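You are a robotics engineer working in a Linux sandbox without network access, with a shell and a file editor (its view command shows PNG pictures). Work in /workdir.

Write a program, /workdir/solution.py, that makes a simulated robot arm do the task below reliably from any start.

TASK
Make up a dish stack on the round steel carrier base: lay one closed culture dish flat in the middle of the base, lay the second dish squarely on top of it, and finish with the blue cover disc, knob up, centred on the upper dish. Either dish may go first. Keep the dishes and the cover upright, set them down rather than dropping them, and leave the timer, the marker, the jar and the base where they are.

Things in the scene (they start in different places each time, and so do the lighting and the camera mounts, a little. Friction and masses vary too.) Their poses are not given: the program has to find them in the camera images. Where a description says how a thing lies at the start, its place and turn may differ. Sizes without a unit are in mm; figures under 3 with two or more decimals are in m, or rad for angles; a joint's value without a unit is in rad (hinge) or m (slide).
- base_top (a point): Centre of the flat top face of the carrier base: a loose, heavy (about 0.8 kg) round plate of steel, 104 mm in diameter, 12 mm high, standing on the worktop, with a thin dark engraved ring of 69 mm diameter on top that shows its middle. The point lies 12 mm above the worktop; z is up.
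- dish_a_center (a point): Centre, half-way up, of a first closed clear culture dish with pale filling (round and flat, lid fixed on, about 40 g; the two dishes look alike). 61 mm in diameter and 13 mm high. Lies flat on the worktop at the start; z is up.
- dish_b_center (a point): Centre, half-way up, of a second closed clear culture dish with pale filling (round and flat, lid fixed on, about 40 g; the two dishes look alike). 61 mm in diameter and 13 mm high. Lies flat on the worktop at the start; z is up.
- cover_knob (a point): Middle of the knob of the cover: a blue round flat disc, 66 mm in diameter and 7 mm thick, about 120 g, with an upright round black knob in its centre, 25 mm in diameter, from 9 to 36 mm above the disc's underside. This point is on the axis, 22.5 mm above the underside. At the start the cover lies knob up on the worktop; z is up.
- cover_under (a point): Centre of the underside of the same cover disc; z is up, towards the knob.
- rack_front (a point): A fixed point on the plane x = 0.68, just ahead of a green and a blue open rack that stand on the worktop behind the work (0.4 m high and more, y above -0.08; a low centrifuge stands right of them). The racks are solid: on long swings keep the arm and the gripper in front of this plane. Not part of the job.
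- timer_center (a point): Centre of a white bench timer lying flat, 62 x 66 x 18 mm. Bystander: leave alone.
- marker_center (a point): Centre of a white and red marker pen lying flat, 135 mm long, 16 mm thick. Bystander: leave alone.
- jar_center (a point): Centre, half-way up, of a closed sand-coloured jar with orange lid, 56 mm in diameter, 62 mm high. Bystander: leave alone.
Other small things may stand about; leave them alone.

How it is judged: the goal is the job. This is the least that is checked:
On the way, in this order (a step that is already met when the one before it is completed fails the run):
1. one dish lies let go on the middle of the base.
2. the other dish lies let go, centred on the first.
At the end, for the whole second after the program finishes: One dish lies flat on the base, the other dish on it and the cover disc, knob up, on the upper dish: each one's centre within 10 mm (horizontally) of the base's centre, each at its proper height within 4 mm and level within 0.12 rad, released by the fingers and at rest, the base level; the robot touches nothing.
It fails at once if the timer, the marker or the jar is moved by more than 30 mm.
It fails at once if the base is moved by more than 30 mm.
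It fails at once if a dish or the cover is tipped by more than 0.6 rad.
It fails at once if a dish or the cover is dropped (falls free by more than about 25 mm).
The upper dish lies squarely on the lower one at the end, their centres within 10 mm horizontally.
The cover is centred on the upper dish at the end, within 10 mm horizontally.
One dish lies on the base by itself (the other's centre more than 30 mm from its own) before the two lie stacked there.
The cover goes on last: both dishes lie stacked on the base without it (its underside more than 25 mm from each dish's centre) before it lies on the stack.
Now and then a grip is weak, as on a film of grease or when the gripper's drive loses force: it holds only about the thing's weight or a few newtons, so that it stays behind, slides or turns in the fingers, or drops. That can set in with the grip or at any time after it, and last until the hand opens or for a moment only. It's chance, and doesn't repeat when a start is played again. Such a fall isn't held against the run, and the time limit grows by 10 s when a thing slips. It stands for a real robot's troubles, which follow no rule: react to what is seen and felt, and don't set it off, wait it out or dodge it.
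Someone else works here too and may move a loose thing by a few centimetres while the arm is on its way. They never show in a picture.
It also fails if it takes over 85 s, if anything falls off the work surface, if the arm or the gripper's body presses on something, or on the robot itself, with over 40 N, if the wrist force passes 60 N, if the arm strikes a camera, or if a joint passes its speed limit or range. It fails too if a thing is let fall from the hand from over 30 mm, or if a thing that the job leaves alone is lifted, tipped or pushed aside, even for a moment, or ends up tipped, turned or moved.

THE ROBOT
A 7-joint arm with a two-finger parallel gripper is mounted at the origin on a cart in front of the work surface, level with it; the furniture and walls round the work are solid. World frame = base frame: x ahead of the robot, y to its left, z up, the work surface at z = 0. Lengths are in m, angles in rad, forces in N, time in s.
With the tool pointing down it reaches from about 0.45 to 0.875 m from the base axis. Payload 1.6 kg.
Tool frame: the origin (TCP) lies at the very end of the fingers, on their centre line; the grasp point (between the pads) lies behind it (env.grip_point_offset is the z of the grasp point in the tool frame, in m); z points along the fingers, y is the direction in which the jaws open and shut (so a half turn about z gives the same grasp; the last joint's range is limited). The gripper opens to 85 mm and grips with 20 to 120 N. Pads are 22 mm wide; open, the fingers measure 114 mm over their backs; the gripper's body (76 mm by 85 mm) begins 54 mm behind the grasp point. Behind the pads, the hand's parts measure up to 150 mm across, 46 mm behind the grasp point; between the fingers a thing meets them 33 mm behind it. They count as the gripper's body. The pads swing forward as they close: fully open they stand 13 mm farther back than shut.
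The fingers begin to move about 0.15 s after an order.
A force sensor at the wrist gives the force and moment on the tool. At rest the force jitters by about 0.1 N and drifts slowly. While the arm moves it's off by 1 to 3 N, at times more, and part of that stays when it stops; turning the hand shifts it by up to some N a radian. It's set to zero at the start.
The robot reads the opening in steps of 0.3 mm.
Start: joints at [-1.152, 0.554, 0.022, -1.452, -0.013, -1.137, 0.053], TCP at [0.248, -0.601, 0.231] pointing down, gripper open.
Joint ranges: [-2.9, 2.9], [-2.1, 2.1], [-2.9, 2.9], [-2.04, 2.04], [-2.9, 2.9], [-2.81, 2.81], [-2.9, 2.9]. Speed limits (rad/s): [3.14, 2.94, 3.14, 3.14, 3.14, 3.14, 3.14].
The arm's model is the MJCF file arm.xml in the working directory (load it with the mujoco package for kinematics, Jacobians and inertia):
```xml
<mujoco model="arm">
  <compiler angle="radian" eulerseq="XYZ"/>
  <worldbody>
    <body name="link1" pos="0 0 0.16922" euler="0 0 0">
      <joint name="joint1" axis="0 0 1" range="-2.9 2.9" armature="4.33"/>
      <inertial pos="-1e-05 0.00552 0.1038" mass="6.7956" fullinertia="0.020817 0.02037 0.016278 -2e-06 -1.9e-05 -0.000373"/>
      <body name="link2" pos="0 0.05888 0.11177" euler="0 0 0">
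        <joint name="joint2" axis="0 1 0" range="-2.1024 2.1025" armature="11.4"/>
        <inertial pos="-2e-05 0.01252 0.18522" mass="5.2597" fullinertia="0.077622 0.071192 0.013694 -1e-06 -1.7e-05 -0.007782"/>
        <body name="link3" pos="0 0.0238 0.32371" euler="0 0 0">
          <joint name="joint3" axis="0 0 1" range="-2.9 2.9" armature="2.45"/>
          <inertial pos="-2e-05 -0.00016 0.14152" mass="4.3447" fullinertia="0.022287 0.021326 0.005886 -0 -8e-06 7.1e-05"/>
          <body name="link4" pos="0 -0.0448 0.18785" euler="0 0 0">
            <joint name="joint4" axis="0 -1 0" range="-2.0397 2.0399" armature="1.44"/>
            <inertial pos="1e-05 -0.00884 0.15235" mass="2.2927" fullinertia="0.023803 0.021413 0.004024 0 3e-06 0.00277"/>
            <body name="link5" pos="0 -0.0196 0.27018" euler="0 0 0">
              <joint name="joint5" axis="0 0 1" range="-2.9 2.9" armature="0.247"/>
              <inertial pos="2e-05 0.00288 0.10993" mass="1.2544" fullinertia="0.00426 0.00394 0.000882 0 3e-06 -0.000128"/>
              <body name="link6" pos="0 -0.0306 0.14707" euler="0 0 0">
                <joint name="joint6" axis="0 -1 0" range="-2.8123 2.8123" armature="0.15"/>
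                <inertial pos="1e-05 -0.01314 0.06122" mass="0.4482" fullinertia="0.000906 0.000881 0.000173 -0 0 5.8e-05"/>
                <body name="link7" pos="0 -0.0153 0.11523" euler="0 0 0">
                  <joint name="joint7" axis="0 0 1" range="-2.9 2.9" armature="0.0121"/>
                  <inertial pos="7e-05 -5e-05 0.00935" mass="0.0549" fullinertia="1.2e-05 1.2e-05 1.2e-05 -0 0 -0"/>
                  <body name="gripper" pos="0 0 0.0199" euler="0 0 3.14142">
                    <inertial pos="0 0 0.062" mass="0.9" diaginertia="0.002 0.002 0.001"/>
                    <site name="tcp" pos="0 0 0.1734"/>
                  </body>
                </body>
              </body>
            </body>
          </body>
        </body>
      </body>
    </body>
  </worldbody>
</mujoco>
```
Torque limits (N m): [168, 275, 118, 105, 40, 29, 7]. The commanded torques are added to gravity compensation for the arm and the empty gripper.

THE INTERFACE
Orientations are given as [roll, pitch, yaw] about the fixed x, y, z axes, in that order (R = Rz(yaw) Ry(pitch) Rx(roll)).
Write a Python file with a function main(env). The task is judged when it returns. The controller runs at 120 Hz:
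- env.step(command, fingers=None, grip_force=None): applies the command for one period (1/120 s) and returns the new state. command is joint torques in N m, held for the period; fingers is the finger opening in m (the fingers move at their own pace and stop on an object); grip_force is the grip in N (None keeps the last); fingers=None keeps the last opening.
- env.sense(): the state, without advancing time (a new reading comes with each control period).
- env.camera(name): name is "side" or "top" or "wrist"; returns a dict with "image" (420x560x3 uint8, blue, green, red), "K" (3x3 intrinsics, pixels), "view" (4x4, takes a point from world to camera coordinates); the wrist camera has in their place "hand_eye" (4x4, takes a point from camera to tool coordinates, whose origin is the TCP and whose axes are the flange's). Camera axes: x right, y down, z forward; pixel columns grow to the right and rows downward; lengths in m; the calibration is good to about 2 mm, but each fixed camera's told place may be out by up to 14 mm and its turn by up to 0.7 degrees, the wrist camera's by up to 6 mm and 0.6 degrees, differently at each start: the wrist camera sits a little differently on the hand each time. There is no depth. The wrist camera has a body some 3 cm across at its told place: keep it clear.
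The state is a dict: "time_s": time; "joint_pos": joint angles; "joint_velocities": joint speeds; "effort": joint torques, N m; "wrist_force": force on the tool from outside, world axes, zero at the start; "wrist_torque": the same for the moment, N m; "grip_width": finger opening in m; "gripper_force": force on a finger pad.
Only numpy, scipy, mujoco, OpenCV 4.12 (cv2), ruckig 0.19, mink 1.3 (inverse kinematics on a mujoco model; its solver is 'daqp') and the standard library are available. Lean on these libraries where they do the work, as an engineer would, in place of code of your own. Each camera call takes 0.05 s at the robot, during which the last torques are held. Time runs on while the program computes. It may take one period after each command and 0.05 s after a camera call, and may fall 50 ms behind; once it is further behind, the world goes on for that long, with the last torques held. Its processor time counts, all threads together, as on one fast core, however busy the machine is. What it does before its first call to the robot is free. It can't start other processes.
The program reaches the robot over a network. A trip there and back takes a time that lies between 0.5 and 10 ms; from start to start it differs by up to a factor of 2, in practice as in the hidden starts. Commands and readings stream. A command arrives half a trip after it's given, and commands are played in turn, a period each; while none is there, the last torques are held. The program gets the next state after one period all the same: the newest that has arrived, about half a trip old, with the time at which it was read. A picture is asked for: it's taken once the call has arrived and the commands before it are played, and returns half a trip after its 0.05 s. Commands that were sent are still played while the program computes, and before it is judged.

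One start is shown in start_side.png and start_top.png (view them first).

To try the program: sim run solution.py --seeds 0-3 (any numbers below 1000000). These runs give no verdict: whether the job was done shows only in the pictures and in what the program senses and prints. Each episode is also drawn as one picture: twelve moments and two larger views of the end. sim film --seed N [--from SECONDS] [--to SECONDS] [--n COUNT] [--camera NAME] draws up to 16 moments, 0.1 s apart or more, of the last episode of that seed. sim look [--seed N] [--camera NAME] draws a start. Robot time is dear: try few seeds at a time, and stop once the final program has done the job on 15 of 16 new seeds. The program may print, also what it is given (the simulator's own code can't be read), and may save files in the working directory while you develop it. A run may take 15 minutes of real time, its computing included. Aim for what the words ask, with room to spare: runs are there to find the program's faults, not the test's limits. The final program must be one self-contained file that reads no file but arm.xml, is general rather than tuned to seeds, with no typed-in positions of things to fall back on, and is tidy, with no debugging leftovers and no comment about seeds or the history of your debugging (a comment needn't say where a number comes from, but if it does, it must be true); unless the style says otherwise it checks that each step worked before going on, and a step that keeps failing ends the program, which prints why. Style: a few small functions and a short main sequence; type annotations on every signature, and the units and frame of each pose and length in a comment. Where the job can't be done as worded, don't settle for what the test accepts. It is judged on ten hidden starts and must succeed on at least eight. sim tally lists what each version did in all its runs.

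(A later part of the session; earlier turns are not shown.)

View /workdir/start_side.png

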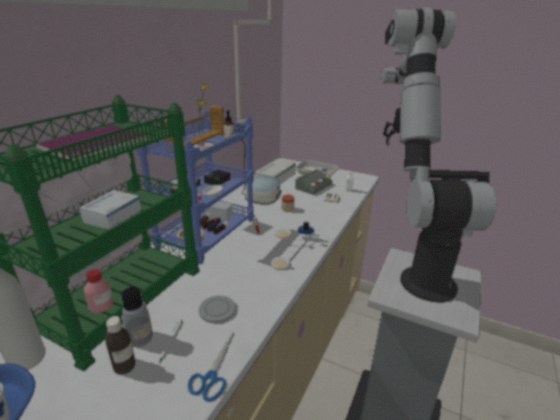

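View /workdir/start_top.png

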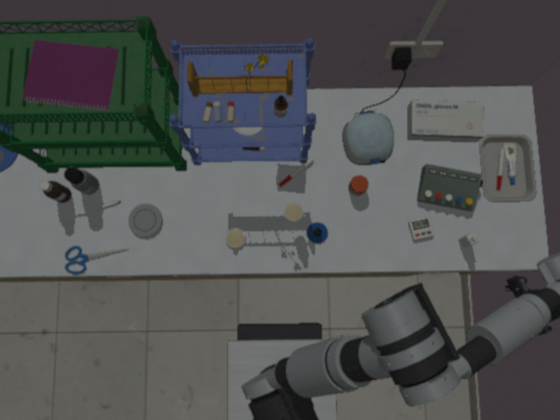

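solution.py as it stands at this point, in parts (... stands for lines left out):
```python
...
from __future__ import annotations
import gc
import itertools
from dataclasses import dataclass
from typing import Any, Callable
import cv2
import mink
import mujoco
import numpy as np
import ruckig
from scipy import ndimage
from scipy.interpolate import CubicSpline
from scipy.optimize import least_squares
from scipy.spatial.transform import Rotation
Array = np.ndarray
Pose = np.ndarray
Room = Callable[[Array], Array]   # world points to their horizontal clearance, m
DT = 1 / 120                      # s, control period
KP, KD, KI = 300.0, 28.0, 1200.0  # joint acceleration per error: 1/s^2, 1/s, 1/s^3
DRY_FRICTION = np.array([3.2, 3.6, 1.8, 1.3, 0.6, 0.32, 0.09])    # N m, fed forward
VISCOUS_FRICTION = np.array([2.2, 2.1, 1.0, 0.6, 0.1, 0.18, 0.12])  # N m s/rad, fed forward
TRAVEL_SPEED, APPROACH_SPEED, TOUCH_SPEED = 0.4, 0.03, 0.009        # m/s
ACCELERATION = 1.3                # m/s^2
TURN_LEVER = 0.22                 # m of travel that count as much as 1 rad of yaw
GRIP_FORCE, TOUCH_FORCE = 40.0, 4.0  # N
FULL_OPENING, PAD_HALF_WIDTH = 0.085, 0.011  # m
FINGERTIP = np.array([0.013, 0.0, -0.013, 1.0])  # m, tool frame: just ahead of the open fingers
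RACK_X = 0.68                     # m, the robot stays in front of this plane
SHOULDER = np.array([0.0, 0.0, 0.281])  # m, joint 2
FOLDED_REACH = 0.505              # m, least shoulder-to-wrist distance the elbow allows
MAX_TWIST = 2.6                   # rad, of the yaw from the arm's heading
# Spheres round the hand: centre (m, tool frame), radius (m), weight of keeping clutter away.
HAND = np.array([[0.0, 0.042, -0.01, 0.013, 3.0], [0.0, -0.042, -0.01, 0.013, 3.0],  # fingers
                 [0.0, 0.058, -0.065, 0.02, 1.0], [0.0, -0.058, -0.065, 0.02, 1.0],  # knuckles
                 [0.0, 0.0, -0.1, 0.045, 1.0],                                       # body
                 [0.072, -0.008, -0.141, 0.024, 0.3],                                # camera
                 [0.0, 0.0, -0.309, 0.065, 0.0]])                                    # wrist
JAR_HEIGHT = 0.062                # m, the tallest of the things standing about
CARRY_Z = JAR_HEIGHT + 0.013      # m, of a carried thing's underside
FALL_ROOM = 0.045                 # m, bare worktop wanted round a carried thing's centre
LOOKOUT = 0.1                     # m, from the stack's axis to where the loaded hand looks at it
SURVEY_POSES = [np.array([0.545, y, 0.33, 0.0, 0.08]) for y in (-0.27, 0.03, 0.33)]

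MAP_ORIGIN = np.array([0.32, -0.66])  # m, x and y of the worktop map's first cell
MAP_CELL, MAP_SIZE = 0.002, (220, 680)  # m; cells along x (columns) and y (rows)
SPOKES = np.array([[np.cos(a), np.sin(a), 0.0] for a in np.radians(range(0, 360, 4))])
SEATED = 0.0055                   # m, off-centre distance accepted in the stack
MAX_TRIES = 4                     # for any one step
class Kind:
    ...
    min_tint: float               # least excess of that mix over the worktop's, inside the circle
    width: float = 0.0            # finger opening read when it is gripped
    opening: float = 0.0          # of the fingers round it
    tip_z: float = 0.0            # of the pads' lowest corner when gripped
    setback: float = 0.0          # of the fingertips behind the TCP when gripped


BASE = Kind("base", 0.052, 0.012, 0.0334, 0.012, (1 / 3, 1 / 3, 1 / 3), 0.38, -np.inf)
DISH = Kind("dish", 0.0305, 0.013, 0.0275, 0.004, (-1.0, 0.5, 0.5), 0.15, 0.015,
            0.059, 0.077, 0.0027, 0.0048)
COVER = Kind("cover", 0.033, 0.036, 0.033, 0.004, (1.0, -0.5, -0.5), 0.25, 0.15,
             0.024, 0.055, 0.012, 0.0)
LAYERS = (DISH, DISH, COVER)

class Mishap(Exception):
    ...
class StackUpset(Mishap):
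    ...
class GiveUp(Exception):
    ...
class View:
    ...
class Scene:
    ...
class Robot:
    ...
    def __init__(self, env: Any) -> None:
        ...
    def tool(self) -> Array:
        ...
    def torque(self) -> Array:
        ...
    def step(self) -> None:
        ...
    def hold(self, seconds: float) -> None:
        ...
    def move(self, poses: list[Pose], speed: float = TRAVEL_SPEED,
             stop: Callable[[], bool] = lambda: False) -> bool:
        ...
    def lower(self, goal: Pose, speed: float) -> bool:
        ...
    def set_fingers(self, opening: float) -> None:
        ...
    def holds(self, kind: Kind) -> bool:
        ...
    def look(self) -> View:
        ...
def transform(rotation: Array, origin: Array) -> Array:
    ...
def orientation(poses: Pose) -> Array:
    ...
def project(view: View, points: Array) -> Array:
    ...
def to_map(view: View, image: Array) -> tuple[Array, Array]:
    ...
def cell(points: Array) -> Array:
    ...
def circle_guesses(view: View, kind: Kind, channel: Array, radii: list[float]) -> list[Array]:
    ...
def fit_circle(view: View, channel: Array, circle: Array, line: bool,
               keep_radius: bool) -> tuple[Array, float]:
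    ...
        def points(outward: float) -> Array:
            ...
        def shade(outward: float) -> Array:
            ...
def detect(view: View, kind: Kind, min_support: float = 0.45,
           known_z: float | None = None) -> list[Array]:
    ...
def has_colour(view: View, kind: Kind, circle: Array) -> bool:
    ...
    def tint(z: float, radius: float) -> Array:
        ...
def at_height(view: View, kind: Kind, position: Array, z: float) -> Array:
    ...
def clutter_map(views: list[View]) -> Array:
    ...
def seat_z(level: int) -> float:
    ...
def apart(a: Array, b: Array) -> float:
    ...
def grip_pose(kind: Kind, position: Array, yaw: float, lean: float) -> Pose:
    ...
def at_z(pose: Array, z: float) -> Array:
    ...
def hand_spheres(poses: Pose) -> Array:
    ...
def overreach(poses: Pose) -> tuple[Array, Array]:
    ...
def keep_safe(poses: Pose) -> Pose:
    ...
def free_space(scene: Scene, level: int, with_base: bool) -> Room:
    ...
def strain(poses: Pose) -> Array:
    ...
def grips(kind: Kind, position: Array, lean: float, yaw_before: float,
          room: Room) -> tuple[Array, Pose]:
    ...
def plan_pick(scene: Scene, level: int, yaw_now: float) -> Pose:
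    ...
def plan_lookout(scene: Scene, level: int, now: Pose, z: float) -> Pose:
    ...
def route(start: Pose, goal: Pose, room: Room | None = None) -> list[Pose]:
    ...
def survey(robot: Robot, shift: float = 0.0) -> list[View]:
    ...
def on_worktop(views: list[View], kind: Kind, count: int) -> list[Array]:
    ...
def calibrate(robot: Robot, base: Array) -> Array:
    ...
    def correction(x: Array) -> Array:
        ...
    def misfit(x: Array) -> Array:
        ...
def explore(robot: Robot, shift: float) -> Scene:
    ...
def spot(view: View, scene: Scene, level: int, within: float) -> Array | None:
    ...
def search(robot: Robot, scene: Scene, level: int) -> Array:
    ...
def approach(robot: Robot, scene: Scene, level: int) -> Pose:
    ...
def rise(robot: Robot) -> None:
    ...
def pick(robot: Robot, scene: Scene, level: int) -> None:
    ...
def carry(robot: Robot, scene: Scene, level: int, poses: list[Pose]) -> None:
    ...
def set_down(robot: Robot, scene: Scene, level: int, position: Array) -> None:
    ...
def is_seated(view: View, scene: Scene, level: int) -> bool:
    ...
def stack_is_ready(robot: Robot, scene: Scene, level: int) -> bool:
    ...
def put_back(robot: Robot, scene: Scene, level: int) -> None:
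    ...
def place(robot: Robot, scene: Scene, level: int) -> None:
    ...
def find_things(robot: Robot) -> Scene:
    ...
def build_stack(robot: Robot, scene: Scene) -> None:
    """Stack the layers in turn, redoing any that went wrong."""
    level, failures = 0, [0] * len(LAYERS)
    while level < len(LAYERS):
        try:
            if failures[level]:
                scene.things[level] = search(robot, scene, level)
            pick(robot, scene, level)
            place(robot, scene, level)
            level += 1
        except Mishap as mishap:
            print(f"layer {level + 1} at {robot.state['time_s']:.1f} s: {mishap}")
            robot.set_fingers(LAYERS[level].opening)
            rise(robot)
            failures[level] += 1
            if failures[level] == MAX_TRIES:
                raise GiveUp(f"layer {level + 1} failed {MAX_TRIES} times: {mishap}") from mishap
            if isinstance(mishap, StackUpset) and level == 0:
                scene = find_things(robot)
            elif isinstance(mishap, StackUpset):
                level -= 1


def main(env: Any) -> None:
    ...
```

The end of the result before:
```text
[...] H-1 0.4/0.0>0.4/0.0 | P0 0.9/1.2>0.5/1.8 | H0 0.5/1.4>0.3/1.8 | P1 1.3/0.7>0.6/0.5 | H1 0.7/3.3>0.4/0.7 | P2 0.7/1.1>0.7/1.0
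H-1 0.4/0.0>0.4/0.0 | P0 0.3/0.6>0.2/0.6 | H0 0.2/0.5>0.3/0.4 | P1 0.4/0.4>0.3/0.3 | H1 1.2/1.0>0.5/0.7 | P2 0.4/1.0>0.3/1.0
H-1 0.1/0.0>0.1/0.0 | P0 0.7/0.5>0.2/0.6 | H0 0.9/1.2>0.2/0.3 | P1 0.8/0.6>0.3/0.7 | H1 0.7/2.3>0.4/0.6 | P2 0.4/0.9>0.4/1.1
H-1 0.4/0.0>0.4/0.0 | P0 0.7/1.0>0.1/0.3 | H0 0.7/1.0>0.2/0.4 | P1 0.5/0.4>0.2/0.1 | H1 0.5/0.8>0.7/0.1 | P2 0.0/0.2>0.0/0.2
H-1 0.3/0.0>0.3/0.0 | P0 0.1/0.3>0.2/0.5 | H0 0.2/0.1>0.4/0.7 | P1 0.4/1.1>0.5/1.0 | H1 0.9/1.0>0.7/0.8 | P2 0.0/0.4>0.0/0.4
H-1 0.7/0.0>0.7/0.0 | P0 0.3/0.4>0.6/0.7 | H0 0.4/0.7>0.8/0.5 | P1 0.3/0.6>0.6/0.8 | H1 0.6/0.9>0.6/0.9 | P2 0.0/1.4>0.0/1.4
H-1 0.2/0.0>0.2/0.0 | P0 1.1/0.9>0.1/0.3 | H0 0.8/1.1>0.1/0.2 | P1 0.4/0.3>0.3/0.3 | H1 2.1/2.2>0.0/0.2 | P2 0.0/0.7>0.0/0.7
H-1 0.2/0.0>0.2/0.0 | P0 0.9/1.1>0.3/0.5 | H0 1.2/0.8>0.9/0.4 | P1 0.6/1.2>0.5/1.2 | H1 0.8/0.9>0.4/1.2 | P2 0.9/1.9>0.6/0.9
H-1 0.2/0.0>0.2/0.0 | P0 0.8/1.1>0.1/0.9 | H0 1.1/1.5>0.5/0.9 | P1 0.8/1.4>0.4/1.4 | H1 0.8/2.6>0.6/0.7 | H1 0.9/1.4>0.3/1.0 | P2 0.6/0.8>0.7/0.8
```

```bash
cd /workdir; python - <<'E'
s=open('solution.py').read()
i=s.index('BASE = Kind('); j=s.index('LAYERS = ')
s=s[:i]+'''BASE = Kind("base", radius=0.052, height=0.012, mark_radius=0.0334, mark_z=0.012,   # engraved ring
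            colour=(1 / 3, 1 / 3, 1 / 3), min_match=0.38, min_tint=-np.inf)
DISH = Kind("dish", radius=0.0305, height=0.013, mark_radius=0.0275, mark_z=0.004,  # pale filling
            colour=(-1.0, 0.5, 0.5), min_match=0.15, min_tint=0.015,
            width=0.059, opening=0.077, tip_z=0.0027, setback=0.0048)
COVER = Kind("cover", radius=0.033, height=0.036, mark_radius=0.033, mark_z=0.004,  # blue disc
             colour=(1.0, -0.5, -0.5), min_match=0.25, min_tint=0.15,
             width=0.024, opening=0.055, tip_z=0.012, setback=0.0)
'''+s[j:]
def rep(a,b):
    global s
    assert s.count(a)==1,(s.count(a),a); s=s.replace(a,b)
rep('''            pick(robot, scene, level)
            place(robot, scene, level)
''','''            pick(robot, scene, level)
            place(robot, scene, level)
            print(f"layer {level + 1} lies {1000 * apart(scene.things[level], scene.base):.1f} mm "
                  "from the base's centre")
''')
rep("the tallest of the things standing about","the tallest bystander")
rep("SURVEY_POSES = ","# Camera stations from which the strip between the least reach and the racks is in view.\nSURVEY_POSES = ")
open('solution.py','w').write(s)
E
cat solution.py; awk 'length>100{print FILENAME": "FNR}' solution.py; python -m pyflakes solution.py 2>&1 | head
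```

```text
"""Stack two culture dishes and the cover on the carrier base, guided by the wrist camera.

Lengths are in m, angles in rad, forces in N and times in s, in the world frame unless noted.
A Pose is [x, y, z, yaw, lean] of the TCP: the hand points down, its camera side faces `yaw`,
and it leans `lean` about the jaw axis towards that side. Leaning reaches things close to the
robot; a held thing stays level as long as the lean is kept.
A thing's position is the centre of its underside.
"""
from __future__ import annotations

import gc
import itertools
from dataclasses import dataclass
from typing import Any, Callable

import cv2
import mink
import mujoco
import numpy as np
import ruckig
from scipy import ndimage
from scipy.interpolate import CubicSpline
from scipy.optimize import least_squares
from scipy.spatial.transform import Rotation

Array = np.ndarray
Pose = np.ndarray
Room = Callable[[Array], Array]   # world points to their horizontal clearance, m

DT = 1 / 120                      # s, control period
KP, KD, KI = 300.0, 28.0, 1200.0  # joint acceleration per error: 1/s^2, 1/s, 1/s^3
DRY_FRICTION = np.array([3.2, 3.6, 1.8, 1.3, 0.6, 0.32, 0.09])    # N m, fed forward
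VISCOUS_FRICTION = np.array([2.2, 2.1, 1.0, 0.6, 0.1, 0.18, 0.12])  # N m s/rad, fed forward
TRAVEL_SPEED, APPROACH_SPEED, TOUCH_SPEED = 0.4, 0.03, 0.009        # m/s
ACCELERATION = 1.3                # m/s^2
TURN_LEVER = 0.22                 # m of travel that count as much as 1 rad of yaw
GRIP_FORCE, TOUCH_FORCE = 40.0, 4.0  # N
FULL_OPENING, PAD_HALF_WIDTH = 0.085, 0.011  # m
FINGERTIP = np.array([0.013, 0.0, -0.013, 1.0])  # m, tool frame: just ahead of the open fingers

RACK_X = 0.68                     # m, the robot stays in front of this plane
SHOULDER = np.array([0.0, 0.0, 0.281])  # m, joint 2
FOLDED_REACH = 0.505              # m, least shoulder-to-wrist distance the elbow allows
MAX_TWIST = 2.6                   # rad, of the yaw from the arm's heading
# Spheres round the hand: centre (m, tool frame), radius (m), weight of keeping clutter away.
HAND = np.array([[0.0, 0.042, -0.01, 0.013, 3.0], [0.0, -0.042, -0.01, 0.013, 3.0],  # fingers
                 [0.0, 0.058, -0.065, 0.02, 1.0], [0.0, -0.058, -0.065, 0.02, 1.0],  # knuckles
                 [0.0, 0.0, -0.1, 0.045, 1.0],                                       # body
                 [0.072, -0.008, -0.141, 0.024, 0.3],                                # camera
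                 [0.0, 0.0, -0.309, 0.065, 0.0]])                                    # wrist
JAR_HEIGHT = 0.062                # m, the tallest bystander
CARRY_Z = JAR_HEIGHT + 0.013      # m, of a carried thing's underside
FALL_ROOM = 0.045                 # m, bare worktop wanted round a carried thing's centre
LOOKOUT = 0.1                     # m, from the stack's axis to where the loaded hand looks at it
# Camera stations from which the strip between the least reach and the racks is in view.
SURVEY_POSES = [np.array([0.545, y, 0.33, 0.0, 0.08]) for y in (-0.27, 0.03, 0.33)]

MAP_ORIGIN = np.array([0.32, -0.66])  # m, x and y of the worktop map's first cell
MAP_CELL, MAP_SIZE = 0.002, (220, 680)  # m; cells along x (columns) and y (rows)
SPOKES = np.array([[np.cos(a), np.sin(a), 0.0] for a in np.radians(range(0, 360, 4))])
SEATED = 0.0055                   # m, off-centre distance accepted in the stack
MAX_TRIES = 4                     # for any one step


@dataclass(frozen=True)
class Kind:
    """Shape of a round thing and how to grip it. Heights are above its underside, all in m."""
    name: str
    radius: float
    height: float
    mark_radius: float            # the circle by which it is found
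    mark_z: float
    colour: tuple[float, float, float]  # weights of log B, G, R that bring the circle out
    min_match: float              # least share of the circle's edge seen for a first guess
    min_tint: float               # least excess of that mix over the worktop's, inside the circle
    width: float = 0.0            # finger opening read when it is gripped
    opening: float = 0.0          # of the fingers round it
    tip_z: float = 0.0            # of the pads' lowest corner when gripped
    setback: float = 0.0          # of the fingertips behind the TCP when gripped


BASE = Kind("base", radius=0.052, height=0.012, mark_radius=0.0334, mark_z=0.012,   # engraved ring
            colour=(1 / 3, 1 / 3, 1 / 3), min_match=0.38, min_tint=-np.inf)
DISH = Kind("dish", radius=0.0305, height=0.013, mark_radius=0.0275, mark_z=0.004,  # pale filling
            colour=(-1.0, 0.5, 0.5), min_match=0.15, min_tint=0.015,
            width=0.059, opening=0.077, tip_z=0.0027, setback=0.0048)
COVER = Kind("cover", radius=0.033, height=0.036, mark_radius=0.033, mark_z=0.004,  # blue disc
             colour=(1.0, -0.5, -0.5), min_match=0.25, min_tint=0.15,
             width=0.024, opening=0.055, tip_z=0.012, setback=0.0)
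LAYERS = (DISH, DISH, COVER)


class Mishap(Exception):
    """A step did not work; it may be tried again."""


class StackUpset(Mishap):
    """The layer below, or the base, is no longer in its place."""


class GiveUp(Exception):
    """The job cannot be finished."""


@dataclass
class View:
    """A wrist picture and where it was taken from."""
    log_image: Array              # log of B, G, R
    intrinsics: Array             # px
    tool: Array                   # 4x4, tool to world
    camera: Array                 # 4x4, camera to world


@dataclass
class Scene:
    """What is known of the worktop; positions in m."""
    base: Array
    things: list[Array]           # where each of LAYERS lies now
    homes: list[Array]            # where each lay at first
    clutter: Array                # map of everything else, 1 where a cell is taken


# ---------------------------------------------------------------- the robot

class Robot:
    """Pose-level moves by differential IK and computed torque, the gripper and the camera."""

    def __init__(self, env: Any) -> None:
        self.env = env
        self.model = mujoco.MjModel.from_xml_path("arm.xml")
        self.model.opt.gravity[:] = 0     # the robot compensates gravity itself
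        self.model.opt.disableflags |= mujoco.mjtDisableBit.mjDSBL_CONSTRAINT
        self.model.jnt_range[6] *= 0.975  # the light last joint tracks least closely
        self.data = mujoco.MjData(self.model)
        self.tool_task = mink.FrameTask("tcp", "site", 1.0, 0.3)
        self.elbow_task = mink.PostureTask(self.model, [0, 0, 0.02, 0, 0, 0, 0], gain=0.05)
        self.elbow_task.set_target(np.zeros(7))
        self.limits = [mink.ConfigurationLimit(self.model, min_distance_from_limits=0.02),
                       mink.VelocityLimit(self.model, {f"joint{i}": 2.4 for i in range(1, 8)})]
        self.state = env.sense()
        self.reference = mink.Configuration(self.model, self.state["joint_pos"])
        self.velocity, self.integral = np.zeros(7), np.zeros(7)
        tool = self.tool()
        self.pose: Pose = np.r_[tool[:3, 3], np.arctan2(tool[1, 0], tool[0, 0]), 0.0]
        self.opening = FULL_OPENING
        self.mount_error = np.eye(4)      # true camera frame to told camera frame

    def tool(self) -> Array:
        """Measured tool-to-world transform, 4x4."""
        self.data.qpos[:] = self.state["joint_pos"]
        mujoco.mj_kinematics(self.model, self.data)
        return transform(self.data.site_xmat[0].reshape(3, 3), self.data.site_xpos[0])

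    def torque(self) -> Array:
        """Advance the joint reference one period towards `self.pose`; the torques to track it."""
        target = transform(orientation(self.pose), self.pose[:3])
        self.tool_task.set_target(mink.SE3.from_matrix(target))
        velocity = mink.solve_ik(self.reference, [self.tool_task, self.elbow_task], DT, "daqp",
                                 damping=1e-4, limits=self.limits)
        error = self.reference.q - self.state["joint_pos"]
        self.integral += np.clip(error, -0.01, 0.01) * DT
        self.data.qpos[:], self.data.qvel[:] = self.state["joint_pos"], velocity
        self.data.qacc[:] = (np.clip((velocity - self.velocity) / DT, -10, 10) + KP * error
                             + KD * (self.velocity - self.state["joint_velocities"])
                             + KI * self.integral)
        mujoco.mj_inverse(self.model, self.data)
        self.reference.integrate_inplace(velocity, DT)
        self.velocity = velocity
        friction = DRY_FRICTION * np.tanh(velocity / 0.01) + VISCOUS_FRICTION * velocity
        return self.data.qfrc_inverse + friction

    def step(self) -> None:
        """Track `self.pose` for one period."""
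        self.state = self.env.step(self.torque(), self.opening, GRIP_FORCE)

    def hold(self, seconds: float) -> None:
        """Stay at the present pose."""
        for _ in range(round(seconds / DT)):
            self.step()

    def move(self, poses: list[Pose], speed: float = TRAVEL_SPEED,
             stop: Callable[[], bool] = lambda: False) -> bool:
        """Follow a smooth path through `poses`; brake and return False once `stop()` holds."""
        path = CubicSpline(np.linspace(0, 1, len(poses) + 1), [self.pose, *poses])
        levers, samples = np.array([1, 1, 1, TURN_LEVER, 0.6]), np.linspace(0, 1, 40)
        length, bend = (np.linalg.norm(path(samples, n) * levers, axis=1).max() + 1e-4
                        for n in (1, 2))
        timing, progress = ruckig.Ruckig(1, DT), ruckig.OutputParameter(1)
        goal = ruckig.InputParameter(1)
        goal.current_position, goal.target_position = [0.0], [1.0]
        goal.max_velocity = [min(speed / length, np.sqrt(ACCELERATION / bend))]
        goal.max_acceleration, goal.max_jerk = [ACCELERATION / length], [10 / length]
        self.hold(2 * DT)
        result, stopped, clock = ruckig.Result.Working, False, self.state["time_s"]
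        while result == ruckig.Result.Working:
            if not stopped and stop():
                stopped = True
                goal.control_interface = ruckig.ControlInterface.Velocity
                goal.max_jerk = [40 / length]
            result = timing.update(goal, progress)
            progress.pass_to_input(goal)
            self.pose = path(np.clip(progress.new_position[0], 0, 1))
            if self.state["time_s"] - clock > 1.5 * DT:
                self.torque()     # periods were missed and the arm ran on: catch up with it
            else:
                self.step()
            clock += DT
        return not stopped

    def lower(self, goal: Pose, speed: float) -> bool:
        """Move down to `goal`, stopping early at a touch; return whether there was one."""
        self.hold(0.1)
        resting = self.state["wrist_force"][2]
        return not self.move([goal], speed,
                             lambda: self.state["wrist_force"][2] - resting > TOUCH_FORCE)

    def set_fingers(self, opening: float) -> None:
        """Order an opening (m) and wait until the fingers have come to rest."""
        self.opening = opening
        self.hold(0.25)
        for _ in range(20):
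            before = self.state["grip_width"]
            self.hold(0.08)
            if abs(self.state["grip_width"] - before) < 0.0005:
                break

    def holds(self, kind: Kind) -> bool:
        """Whether the fingers stand as far apart as a gripped `kind` keeps them."""
        return abs(self.state["grip_width"] - kind.width) < 0.004

    def look(self) -> View:
        """Come to rest and take a wrist picture."""
        self.hold(0.12)
        for _ in range(60):
            if np.abs(self.state["joint_velocities"]).max() < 0.01:
                break
            self.step()
        shot = self.env.camera("wrist")
        self.state = self.env.sense()
        return View(np.log(shot["image"].astype(np.float32) + 20), shot["K"], self.tool(),
                    self.tool() @ shot["hand_eye"] @ self.mount_error)


def transform(rotation: Array, origin: Array) -> Array:
    """4x4 transform from a rotation matrix and an origin."""
    return np.block([[rotation, np.reshape(origin, (3, 1))], [np.zeros((1, 3)), 1.0]])


def orientation(poses: Pose) -> Array:
    """Tool-to-world rotation matrix of one pose or of each in an array."""
    angles = np.stack([np.full_like(poses[..., 3], np.pi), poses[..., 4], poses[..., 3]], axis=-1)
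    return Rotation.from_euler("xyz", angles).as_matrix()


# ---------------------------------------------------------------- seeing

def project(view: View, points: Array) -> Array:
    """Pixels (column, row) of world points."""
    rays = (points - view.camera[:3, 3]) @ view.camera[:3, :3] @ view.intrinsics.T
    return rays[..., :2] / rays[..., 2:]


def to_map(view: View, image: Array) -> tuple[Array, Array]:
    """`image` cast onto the worktop map, and the mask of the cells that it covers."""
    cells = np.array([[MAP_CELL, 0, MAP_ORIGIN[0]], [0, MAP_CELL, MAP_ORIGIN[1]],
                      [0, 0, 0], [0, 0, 1]])
    warp = view.intrinsics @ np.linalg.inv(view.camera)[:3] @ cells
    flags = cv2.INTER_LINEAR | cv2.WARP_INVERSE_MAP
    blur = 0.6 * MAP_CELL * view.intrinsics[0, 0] / view.camera[2, 3]
    cast = cv2.warpPerspective(cv2.GaussianBlur(image, (0, 0), blur), warp, MAP_SIZE,
                               flags=flags, borderMode=cv2.BORDER_REPLICATE)
    covered = cv2.warpPerspective(np.ones(image.shape[:2], np.uint8), warp, MAP_SIZE, flags=flags)
    return cast, covered > 0


def cell(points: Array) -> Array:
    """Map cell (column, row) under each world point."""
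    return np.round((points[..., :2] - MAP_ORIGIN) / MAP_CELL).astype(int)


def circle_guesses(view: View, kind: Kind, channel: Array, radii: list[float]) -> list[Array]:
    """Worktop-plane circles [x, y, radius] that edges in `channel` line up with, best first."""
    cast, seen = to_map(view, channel)
    left, top, columns, rows = cv2.boundingRect(np.uint8(seen))
    cast, seen = (grid[top:top + rows, left:left + columns] for grid in (cast, seen))
    slope = cv2.Sobel(cast, -1, 1, 0) + 1j * cv2.Sobel(cast, -1, 0, 1)
    edges = seen * slope ** 2 / (np.abs(slope) ** 2 + 0.04 ** 2)   # squared: either sign counts
    rings = [1.0, BASE.radius / BASE.mark_radius] if kind is BASE else [1.0]
    scores = []
    for radius in np.array(radii) / MAP_CELL:
        half = int(radius * rings[-1]) + 3
        offset = np.arange(-half, half + 1) + 1j * np.arange(-half, half + 1)[:, None]
        band = sum(np.exp(-0.5 * (np.abs(offset) - radius * ring) ** 2) for ring in rings)
        kernel = np.exp(2j * np.angle(offset)) * band / band.sum()
        scores.append(sum(cv2.filter2D(part(edges).astype(np.float32), -1, part(kernel))
                          for part in (np.real, np.imag)))
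    best, size = np.max(scores, axis=0), np.argmax(scores, axis=0)
    peaks = np.argwhere((best > kind.min_match) & (best == cv2.dilate(best, np.ones((9, 9)))))
    peaks = sorted(map(tuple, peaks), key=lambda peak: -best[peak])[:10]
    return [np.r_[MAP_ORIGIN + MAP_CELL * np.array([left + column, top + row]),
< truncated lines 301-455 >
...oses: Pose) -> Array:
    """Cost of each pose for being near or past the rack plane or the arm's least reach."""
    return sum(2000 * np.maximum(excess, 0) + 40 * np.maximum(excess + 0.015, 0)
               for excess in overreach(poses))


def grips(kind: Kind, position: Array, lean: float, yaw_before: float,
          room: Room) -> tuple[Array, Pose]:
    """Costs and poses of the grips all round `position`; cheap ones are clear and in reach."""
    yaws = np.arctan2(position[1], position[0]) + np.linspace(-MAX_TWIST, MAX_TWIST, 37)
    poses = np.array([grip_pose(kind, position, yaw, lean) for yaw in yaws])
    crowding = np.exp((HAND[:, 3] - room(hand_spheres(poses))) / 0.01).clip(max=4) @ HAND[:, 4]
    return crowding + strain(poses) + 0.15 * np.abs(yaws - yaw_before) + lean, poses


def plan_pick(scene: Scene, level: int, yaw_now: float) -> Pose:
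    """The grip on layer `level`, with a lean that also suits setting it down on the stack."""
    kind, seat, plans = LAYERS[level], at_z(scene.base, seat_z(level)), []
    rooms = free_space(scene, level, True), free_space(scene, level, False)
    for lean in (0.0, 0.1, 0.2, 0.3, 0.38):
        costs, poses = grips(kind, scene.things[level], lean, yaw_now, rooms[0])
        pose = poses[costs.argmin()]
        plans.append((costs.min() + grips(kind, seat, lean, pose[3], rooms[1])[0].min(), pose))
    return min(plans, key=lambda plan: plan[0])[1]


def plan_lookout(scene: Scene, level: int, now: Pose, z: float) -> Pose:
    """A pose with the load at height `z` and the stack in view beside it, turned for setting down.

    It is over bare worktop, because a load that slipped onto the stack's edge would overturn.
    """
    room, plans = free_space(scene, level, False), []
    costs, seats = grips(LAYERS[level], at_z(scene.base, seat_z(level)), now[4], now[3], room)
    for bearing in (-1.3, -0.95, 0.95, 1.3):      # rad, of the stack from the camera side
        poses, towards = seats.copy(), seats[:, 3] + bearing
        poses[:, :3] += np.c_[-LOOKOUT * np.cos(towards), -LOOKOUT * np.sin(towards),
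                              np.full(len(poses), z - seat_z(level))]
        total = (costs + 0.05 * strain(poses) + 60 * np.maximum(FALL_ROOM - room(poses), 0)
                 + 4 * np.linalg.norm(poses[:, :2] - now[:2], axis=1))
        plans.append((total.min(), poses[total.argmin()]))
    return keep_safe(min(plans, key=lambda plan: plan[0])[1])


def route(start: Pose, goal: Pose, room: Room | None = None) -> list[Pose]:
    """Safe poses from `start` to `goal`; given `room`, bowed so as not to pass over things."""
    share = np.linspace(0, 1, 10)[1:-1]
    bows = itertools.product(np.linspace(-0.1, 0.1, 9), (-0.03, 0, 0.03)) if room else [(0, 0)]
    routes = []
    for bow, wave in bows:
        poses = start + share[:, None] * (goal - start)
        poses[:, 0] += bow * np.sin(np.pi * share) + wave * np.sin(2 * np.pi * share)
        poses = np.vstack([start, keep_safe(poses), goal])
        cost = np.linalg.norm(np.diff(poses[:, :3], axis=0), axis=1).sum()
        if room:
            line = ndimage.zoom(poses, (4, 1), order=1)
            cost *= 1 + 60 * np.maximum(FALL_ROOM - room(line), 0).mean()
        routes.append((cost, list(poses[1:])))
    return min(routes, key=lambda item: item[0])[1]


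# ---------------------------------------------------------------- the job

def survey(robot: Robot, shift: float = 0.0) -> list[View]:
    """Pictures of the reachable worktop, nearer end first, from `shift` (m) farther left."""
    views = []
    for pose in SURVEY_POSES[::1 if robot.pose[1] < 0 else -1]:
        robot.move(route(robot.pose, pose + [0, shift, 0, 0, 0]))
        views.append(robot.look())
    return views


def on_worktop(views: list[View], kind: Kind, count: int) -> list[Array]:
    """The `count` things of `kind` lying on the worktop; of two sightings the nearer counts."""
    sightings = [(apart(position, view.camera[:3, 3]), at_height(view, kind, position, 0.0))
                 for view in views for position in detect(view, kind, 0.6)]
    found: list[Array] = []
    for _, position in sorted(sightings, key=lambda item: item[0]):
        if all(apart(position, other) > 1.8 * kind.radius for other in found):
            found.append(position)
    if len(found) < count:
        raise Mishap(f"saw {len(found)} of {count} of kind {kind.name}")
    return found[:count]


def calibrate(robot: Robot, base: Array) -> Array:
    """Correct the camera mount by seeing the base from three sides; return the base's position."""
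    heading, cameras, sightings = np.arctan2(base[1], base[0]), [], []
    for z, twist in ((0.22, -1.2), (0.17, 0.0), (0.12, 1.2)):
        robot.move(route(robot.pose, keep_safe(np.r_[base[:2], z, heading + twist, 0.0])))
        view = robot.look()
        found = detect(view, BASE)
        if not found:
            raise Mishap("lost sight of the base")
        cameras.append(view.camera)
        sightings.append(np.linalg.solve(view.camera, np.r_[found[0] + [0, 0, BASE.mark_z], 1]))

    def correction(x: Array) -> Array:
        return transform(Rotation.from_rotvec(x[3:6]).as_matrix(), x[:3])

    def misfit(x: Array) -> Array:
        terms = [x[:3] / 0.004, x[3:6] / 0.007]
        for camera, seen in zip(cameras, sightings):
            expected = np.linalg.solve(camera @ correction(x), np.r_[x[6:], BASE.mark_z, 1])
            terms += [(expected[:2] / expected[2] - seen[:2] / seen[2]) / 0.001,
                      [(expected[2] / seen[2] - 1) / 0.004]]
        return np.concatenate(terms)

    fit = least_squares(misfit, np.r_[np.zeros(6), base[:2]], x_scale=0.001)
    if fit.cost > 12:
        raise Mishap("the views of the base disagree")
    robot.mount_error = correction(fit.x)
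    return np.r_[fit.x[6:], 0.0]


def explore(robot: Robot, shift: float) -> Scene:
    """Find the base, the dishes, the cover and what stands round them."""
    robot.mount_error = np.eye(4)
    views = survey(robot, shift)
    base = calibrate(robot, on_worktop(views, BASE, 1)[0])
    for view in views:
        view.camera = view.camera @ robot.mount_error
    things = on_worktop(views, DISH, 2) + on_worktop(views, COVER, 1)
    things[:2] = sorted(things[:2], key=lambda dish: apart(dish, base))
    clutter = clutter_map(views)
    for kind, position in zip((BASE, *LAYERS), (base, *things)):
        cv2.circle(clutter, cell(position).tolist(), round((kind.radius + 0.012) / MAP_CELL), 0, -1)
    return Scene(base, things, list(things), clutter)


def spot(view: View, scene: Scene, level: int, within: float) -> Array | None:
    """Layer `level` as seen nearest to where it was last, at the height of what it lies on."""
    kind, found = LAYERS[level], []
    support_radius = LAYERS[level - 1].radius if level else BASE.radius
    for position in detect(view, kind):
        stacked = at_height(view, kind, position, seat_z(level))
        if apart(stacked, scene.base) < support_radius - 0.005:
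            if position[2] > seat_z(level) - DISH.height / 2 or level != 1:  # not the lower dish
                found.append(stacked)
        else:
            found.append(position if position[2] > 0.006 else at_height(view, kind, position, 0.0))
    found = [position for position in found if apart(position, scene.things[level]) < within]
    return min(found, key=lambda position: apart(position, scene.things[level]), default=None)


def search(robot: Robot, scene: Scene, level: int) -> Array:
    """Look for a lost layer from higher up, then over the whole worktop."""
    above = keep_safe(np.r_[scene.things[level][:2], 0.17, robot.pose[3], 0.0])
    robot.move(route(robot.pose, above))
    found = spot(robot.look(), scene, level, 0.25)
    if found is not None:
        return found
    for view in survey(robot):
        found = spot(view, scene, level, np.inf)
        if found is not None:
            return found
    raise GiveUp(f"the {LAYERS[level].name} is nowhere to be seen lying upright")


def approach(robot: Robot, scene: Scene, level: int) -> Pose:
    """Bring the open fingers just above layer `level`, following it if it has moved."""
    kind = LAYERS[level]
    robot.opening = kind.opening
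    for _ in range(MAX_TRIES):
        planned = scene.things[level]
        grip = plan_pick(scene, level, robot.pose[3])
        robot.move(route(robot.pose, keep_safe(at_z(grip, planned[2] + CARRY_Z + 0.01))))
        found = spot(robot.look(), scene, level, 0.08)
        scene.things[level] = search(robot, scene, level) if found is None else found
        if found is None or apart(found, planned) > 0.008:
            continue
        robot.move([at_z(grip_pose(kind, found, *grip[3:]), found[2] + kind.height + 0.012)])
        closer = spot(robot.look(), scene, level, 0.08)
        if closer is not None:
            scene.things[level] = closer
            if apart(closer, found) < 0.005:
                return grip_pose(kind, closer, *grip[3:])
        rise(robot)
    raise Mishap(f"the {kind.name} was never where it had been seen")


def rise(robot: Robot) -> None:
    """Lift the hand straight up, clear of the things on the worktop and of the stack."""
    if robot.pose[2] < CARRY_Z + 0.015:
        robot.move([at_z(robot.pose, CARRY_Z + 0.015)])


def pick(robot: Robot, scene: Scene, level: int) -> None:
    """Grip layer `level` and lift it."""
    kind = LAYERS[level]
    grip = approach(robot, scene, level)
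    if robot.lower(grip, APPROACH_SPEED):
        raise Mishap(f"a finger touched something beside the {kind.name}")
    robot.set_fingers(kind.width - 0.012)
    if not robot.holds(kind):
        raise Mishap(f"the fingers closed to {robot.state['grip_width']:.4f} m on the {kind.name}")
    carry(robot, scene, level, [at_z(grip, grip[2] - scene.things[level][2] + CARRY_Z)])


def carry(robot: Robot, scene: Scene, level: int, poses: list[Pose]) -> None:
    """Move with layer `level` in the hand, stopping if it is lost."""
    kind = LAYERS[level]
    if not (robot.move(poses, stop=lambda: not robot.holds(kind)) and robot.holds(kind)):
        scene.things[level] = at_z(robot.pose[:3], 0.0)
        raise Mishap(f"the {kind.name} slipped from the fingers")


def set_down(robot: Robot, scene: Scene, level: int, position: Array) -> None:
    """Lower the held layer onto `position` until it is felt to rest there, and let go."""
    kind = LAYERS[level]
    goal = grip_pose(kind, position, *robot.pose[3:])
    carry(robot, scene, level, [at_z(goal, goal[2] + 0.022)])
    if not robot.lower(at_z(goal, goal[2] + 0.0025), APPROACH_SPEED):
        robot.lower(at_z(goal, goal[2] - 0.004), TOUCH_SPEED)
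    scene.things[level] = position
    robot.set_fingers(kind.opening)
    rise(robot)


def is_seated(view: View, scene: Scene, level: int) -> bool:
    """Whether layer `level` (-1: the bare base) is seen in its place; updates `scene`."""
    bases = detect(view, BASE, known_z=0.0)
    scene.base = bases[0] if bases else scene.base
    if level < 0:
        return bool(bases)
    for position in detect(view, LAYERS[level], known_z=seat_z(level)):
        if apart(position, scene.base) < SEATED:
            scene.things[level] = position
            return True
    return False


def stack_is_ready(robot: Robot, scene: Scene, level: int) -> bool:
    """Bring the held layer beside the stack and check the layer below, from higher if in doubt."""
    for z in (CARRY_Z, CARRY_Z + 0.03, CARRY_Z + 0.06):
        expected, lookout = scene.base, plan_lookout(scene, level, robot.pose, z)
        carry(robot, scene, level, route(robot.pose, lookout, free_space(scene, level, True)))
        if is_seated(robot.look(), scene, level - 1) and apart(scene.base, expected) < 0.01:
            return True
    return False


def put_back(robot: Robot, scene: Scene, level: int) -> None:
    """Return the held layer to where it lay at first."""
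    kind, home, room = LAYERS[level], scene.homes[level], free_space(scene, level, True)
    costs, poses = grips(kind, home, robot.pose[4], robot.pose[3], room)
    above = grip_pose(kind, at_z(home, CARRY_Z), *poses[costs.argmin(), 3:])
    carry(robot, scene, level, route(robot.pose, above, room))
    set_down(robot, scene, level, home)


def place(robot: Robot, scene: Scene, level: int) -> None:
    """Set the held layer on the stack and check it; put it back if the stack is not ready."""
    kind = LAYERS[level]
    if not stack_is_ready(robot, scene, level):
        put_back(robot, scene, level)
        raise StackUpset("what it should lie on is out of place")
    centre = (scene.base + scene.things[level - 1]) / 2 if level else scene.base
    carry(robot, scene, level, [grip_pose(kind, at_z(centre, CARRY_Z), *robot.pose[3:])])
    set_down(robot, scene, level, at_z(centre, seat_z(level)))
    if is_seated(robot.look(), scene, level):
        return
    robot.move([keep_safe(at_z(robot.pose, 2 * CARRY_Z))])
    if not is_seated(robot.look(), scene, level):
        raise Mishap(f"the {kind.name} is not squarely on the stack")


def find_things(robot: Robot) -> Scene:
    """Explore, from other viewpoints each time, until everything has been found."""
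    for shift in (0.0, 0.06, -0.06):
        try:
            return explore(robot, shift)
        except Mishap as mishap:
            print(f"looking again: {mishap}")
    raise GiveUp("the things could not be found")


def build_stack(robot: Robot, scene: Scene) -> None:
    """Stack the layers in turn, redoing any that went wrong."""
    level, failures = 0, [0] * len(LAYERS)
    while level < len(LAYERS):
        try:
            if failures[level]:
                scene.things[level] = search(robot, scene, level)
            pick(robot, scene, level)
            place(robot, scene, level)
            print(f"layer {level + 1} lies {1000 * apart(scene.things[level], scene.base):.1f} mm "
                  "from the base's centre")
            level += 1
        except Mishap as mishap:
            print(f"layer {level + 1} at {robot.state['time_s']:.1f} s: {mishap}")
            robot.set_fingers(LAYERS[level].opening)
            rise(robot)
            failures[level] += 1
            if failures[level] == MAX_TRIES:
                raise GiveUp(f"layer {level + 1} failed {MAX_TRIES} times: {mishap}") from mishap
            if isinstance(mishap, StackUpset) and level == 0:
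                scene = find_things(robot)
            elif isinstance(mishap, StackUpset):
                level -= 1


def main(env: Any) -> None:
    """Find the things, build the stack and come to rest above it."""
    gc.disable()                  # its pauses would stall the control loop
    cv2.setNumThreads(1)
    robot = Robot(env)
    try:
        build_stack(robot, find_things(robot))
        print("the stack is complete")
    except GiveUp as reason:
        print(f"giving up: {reason}")
    robot.hold(0.3)
solution.py: 332
```

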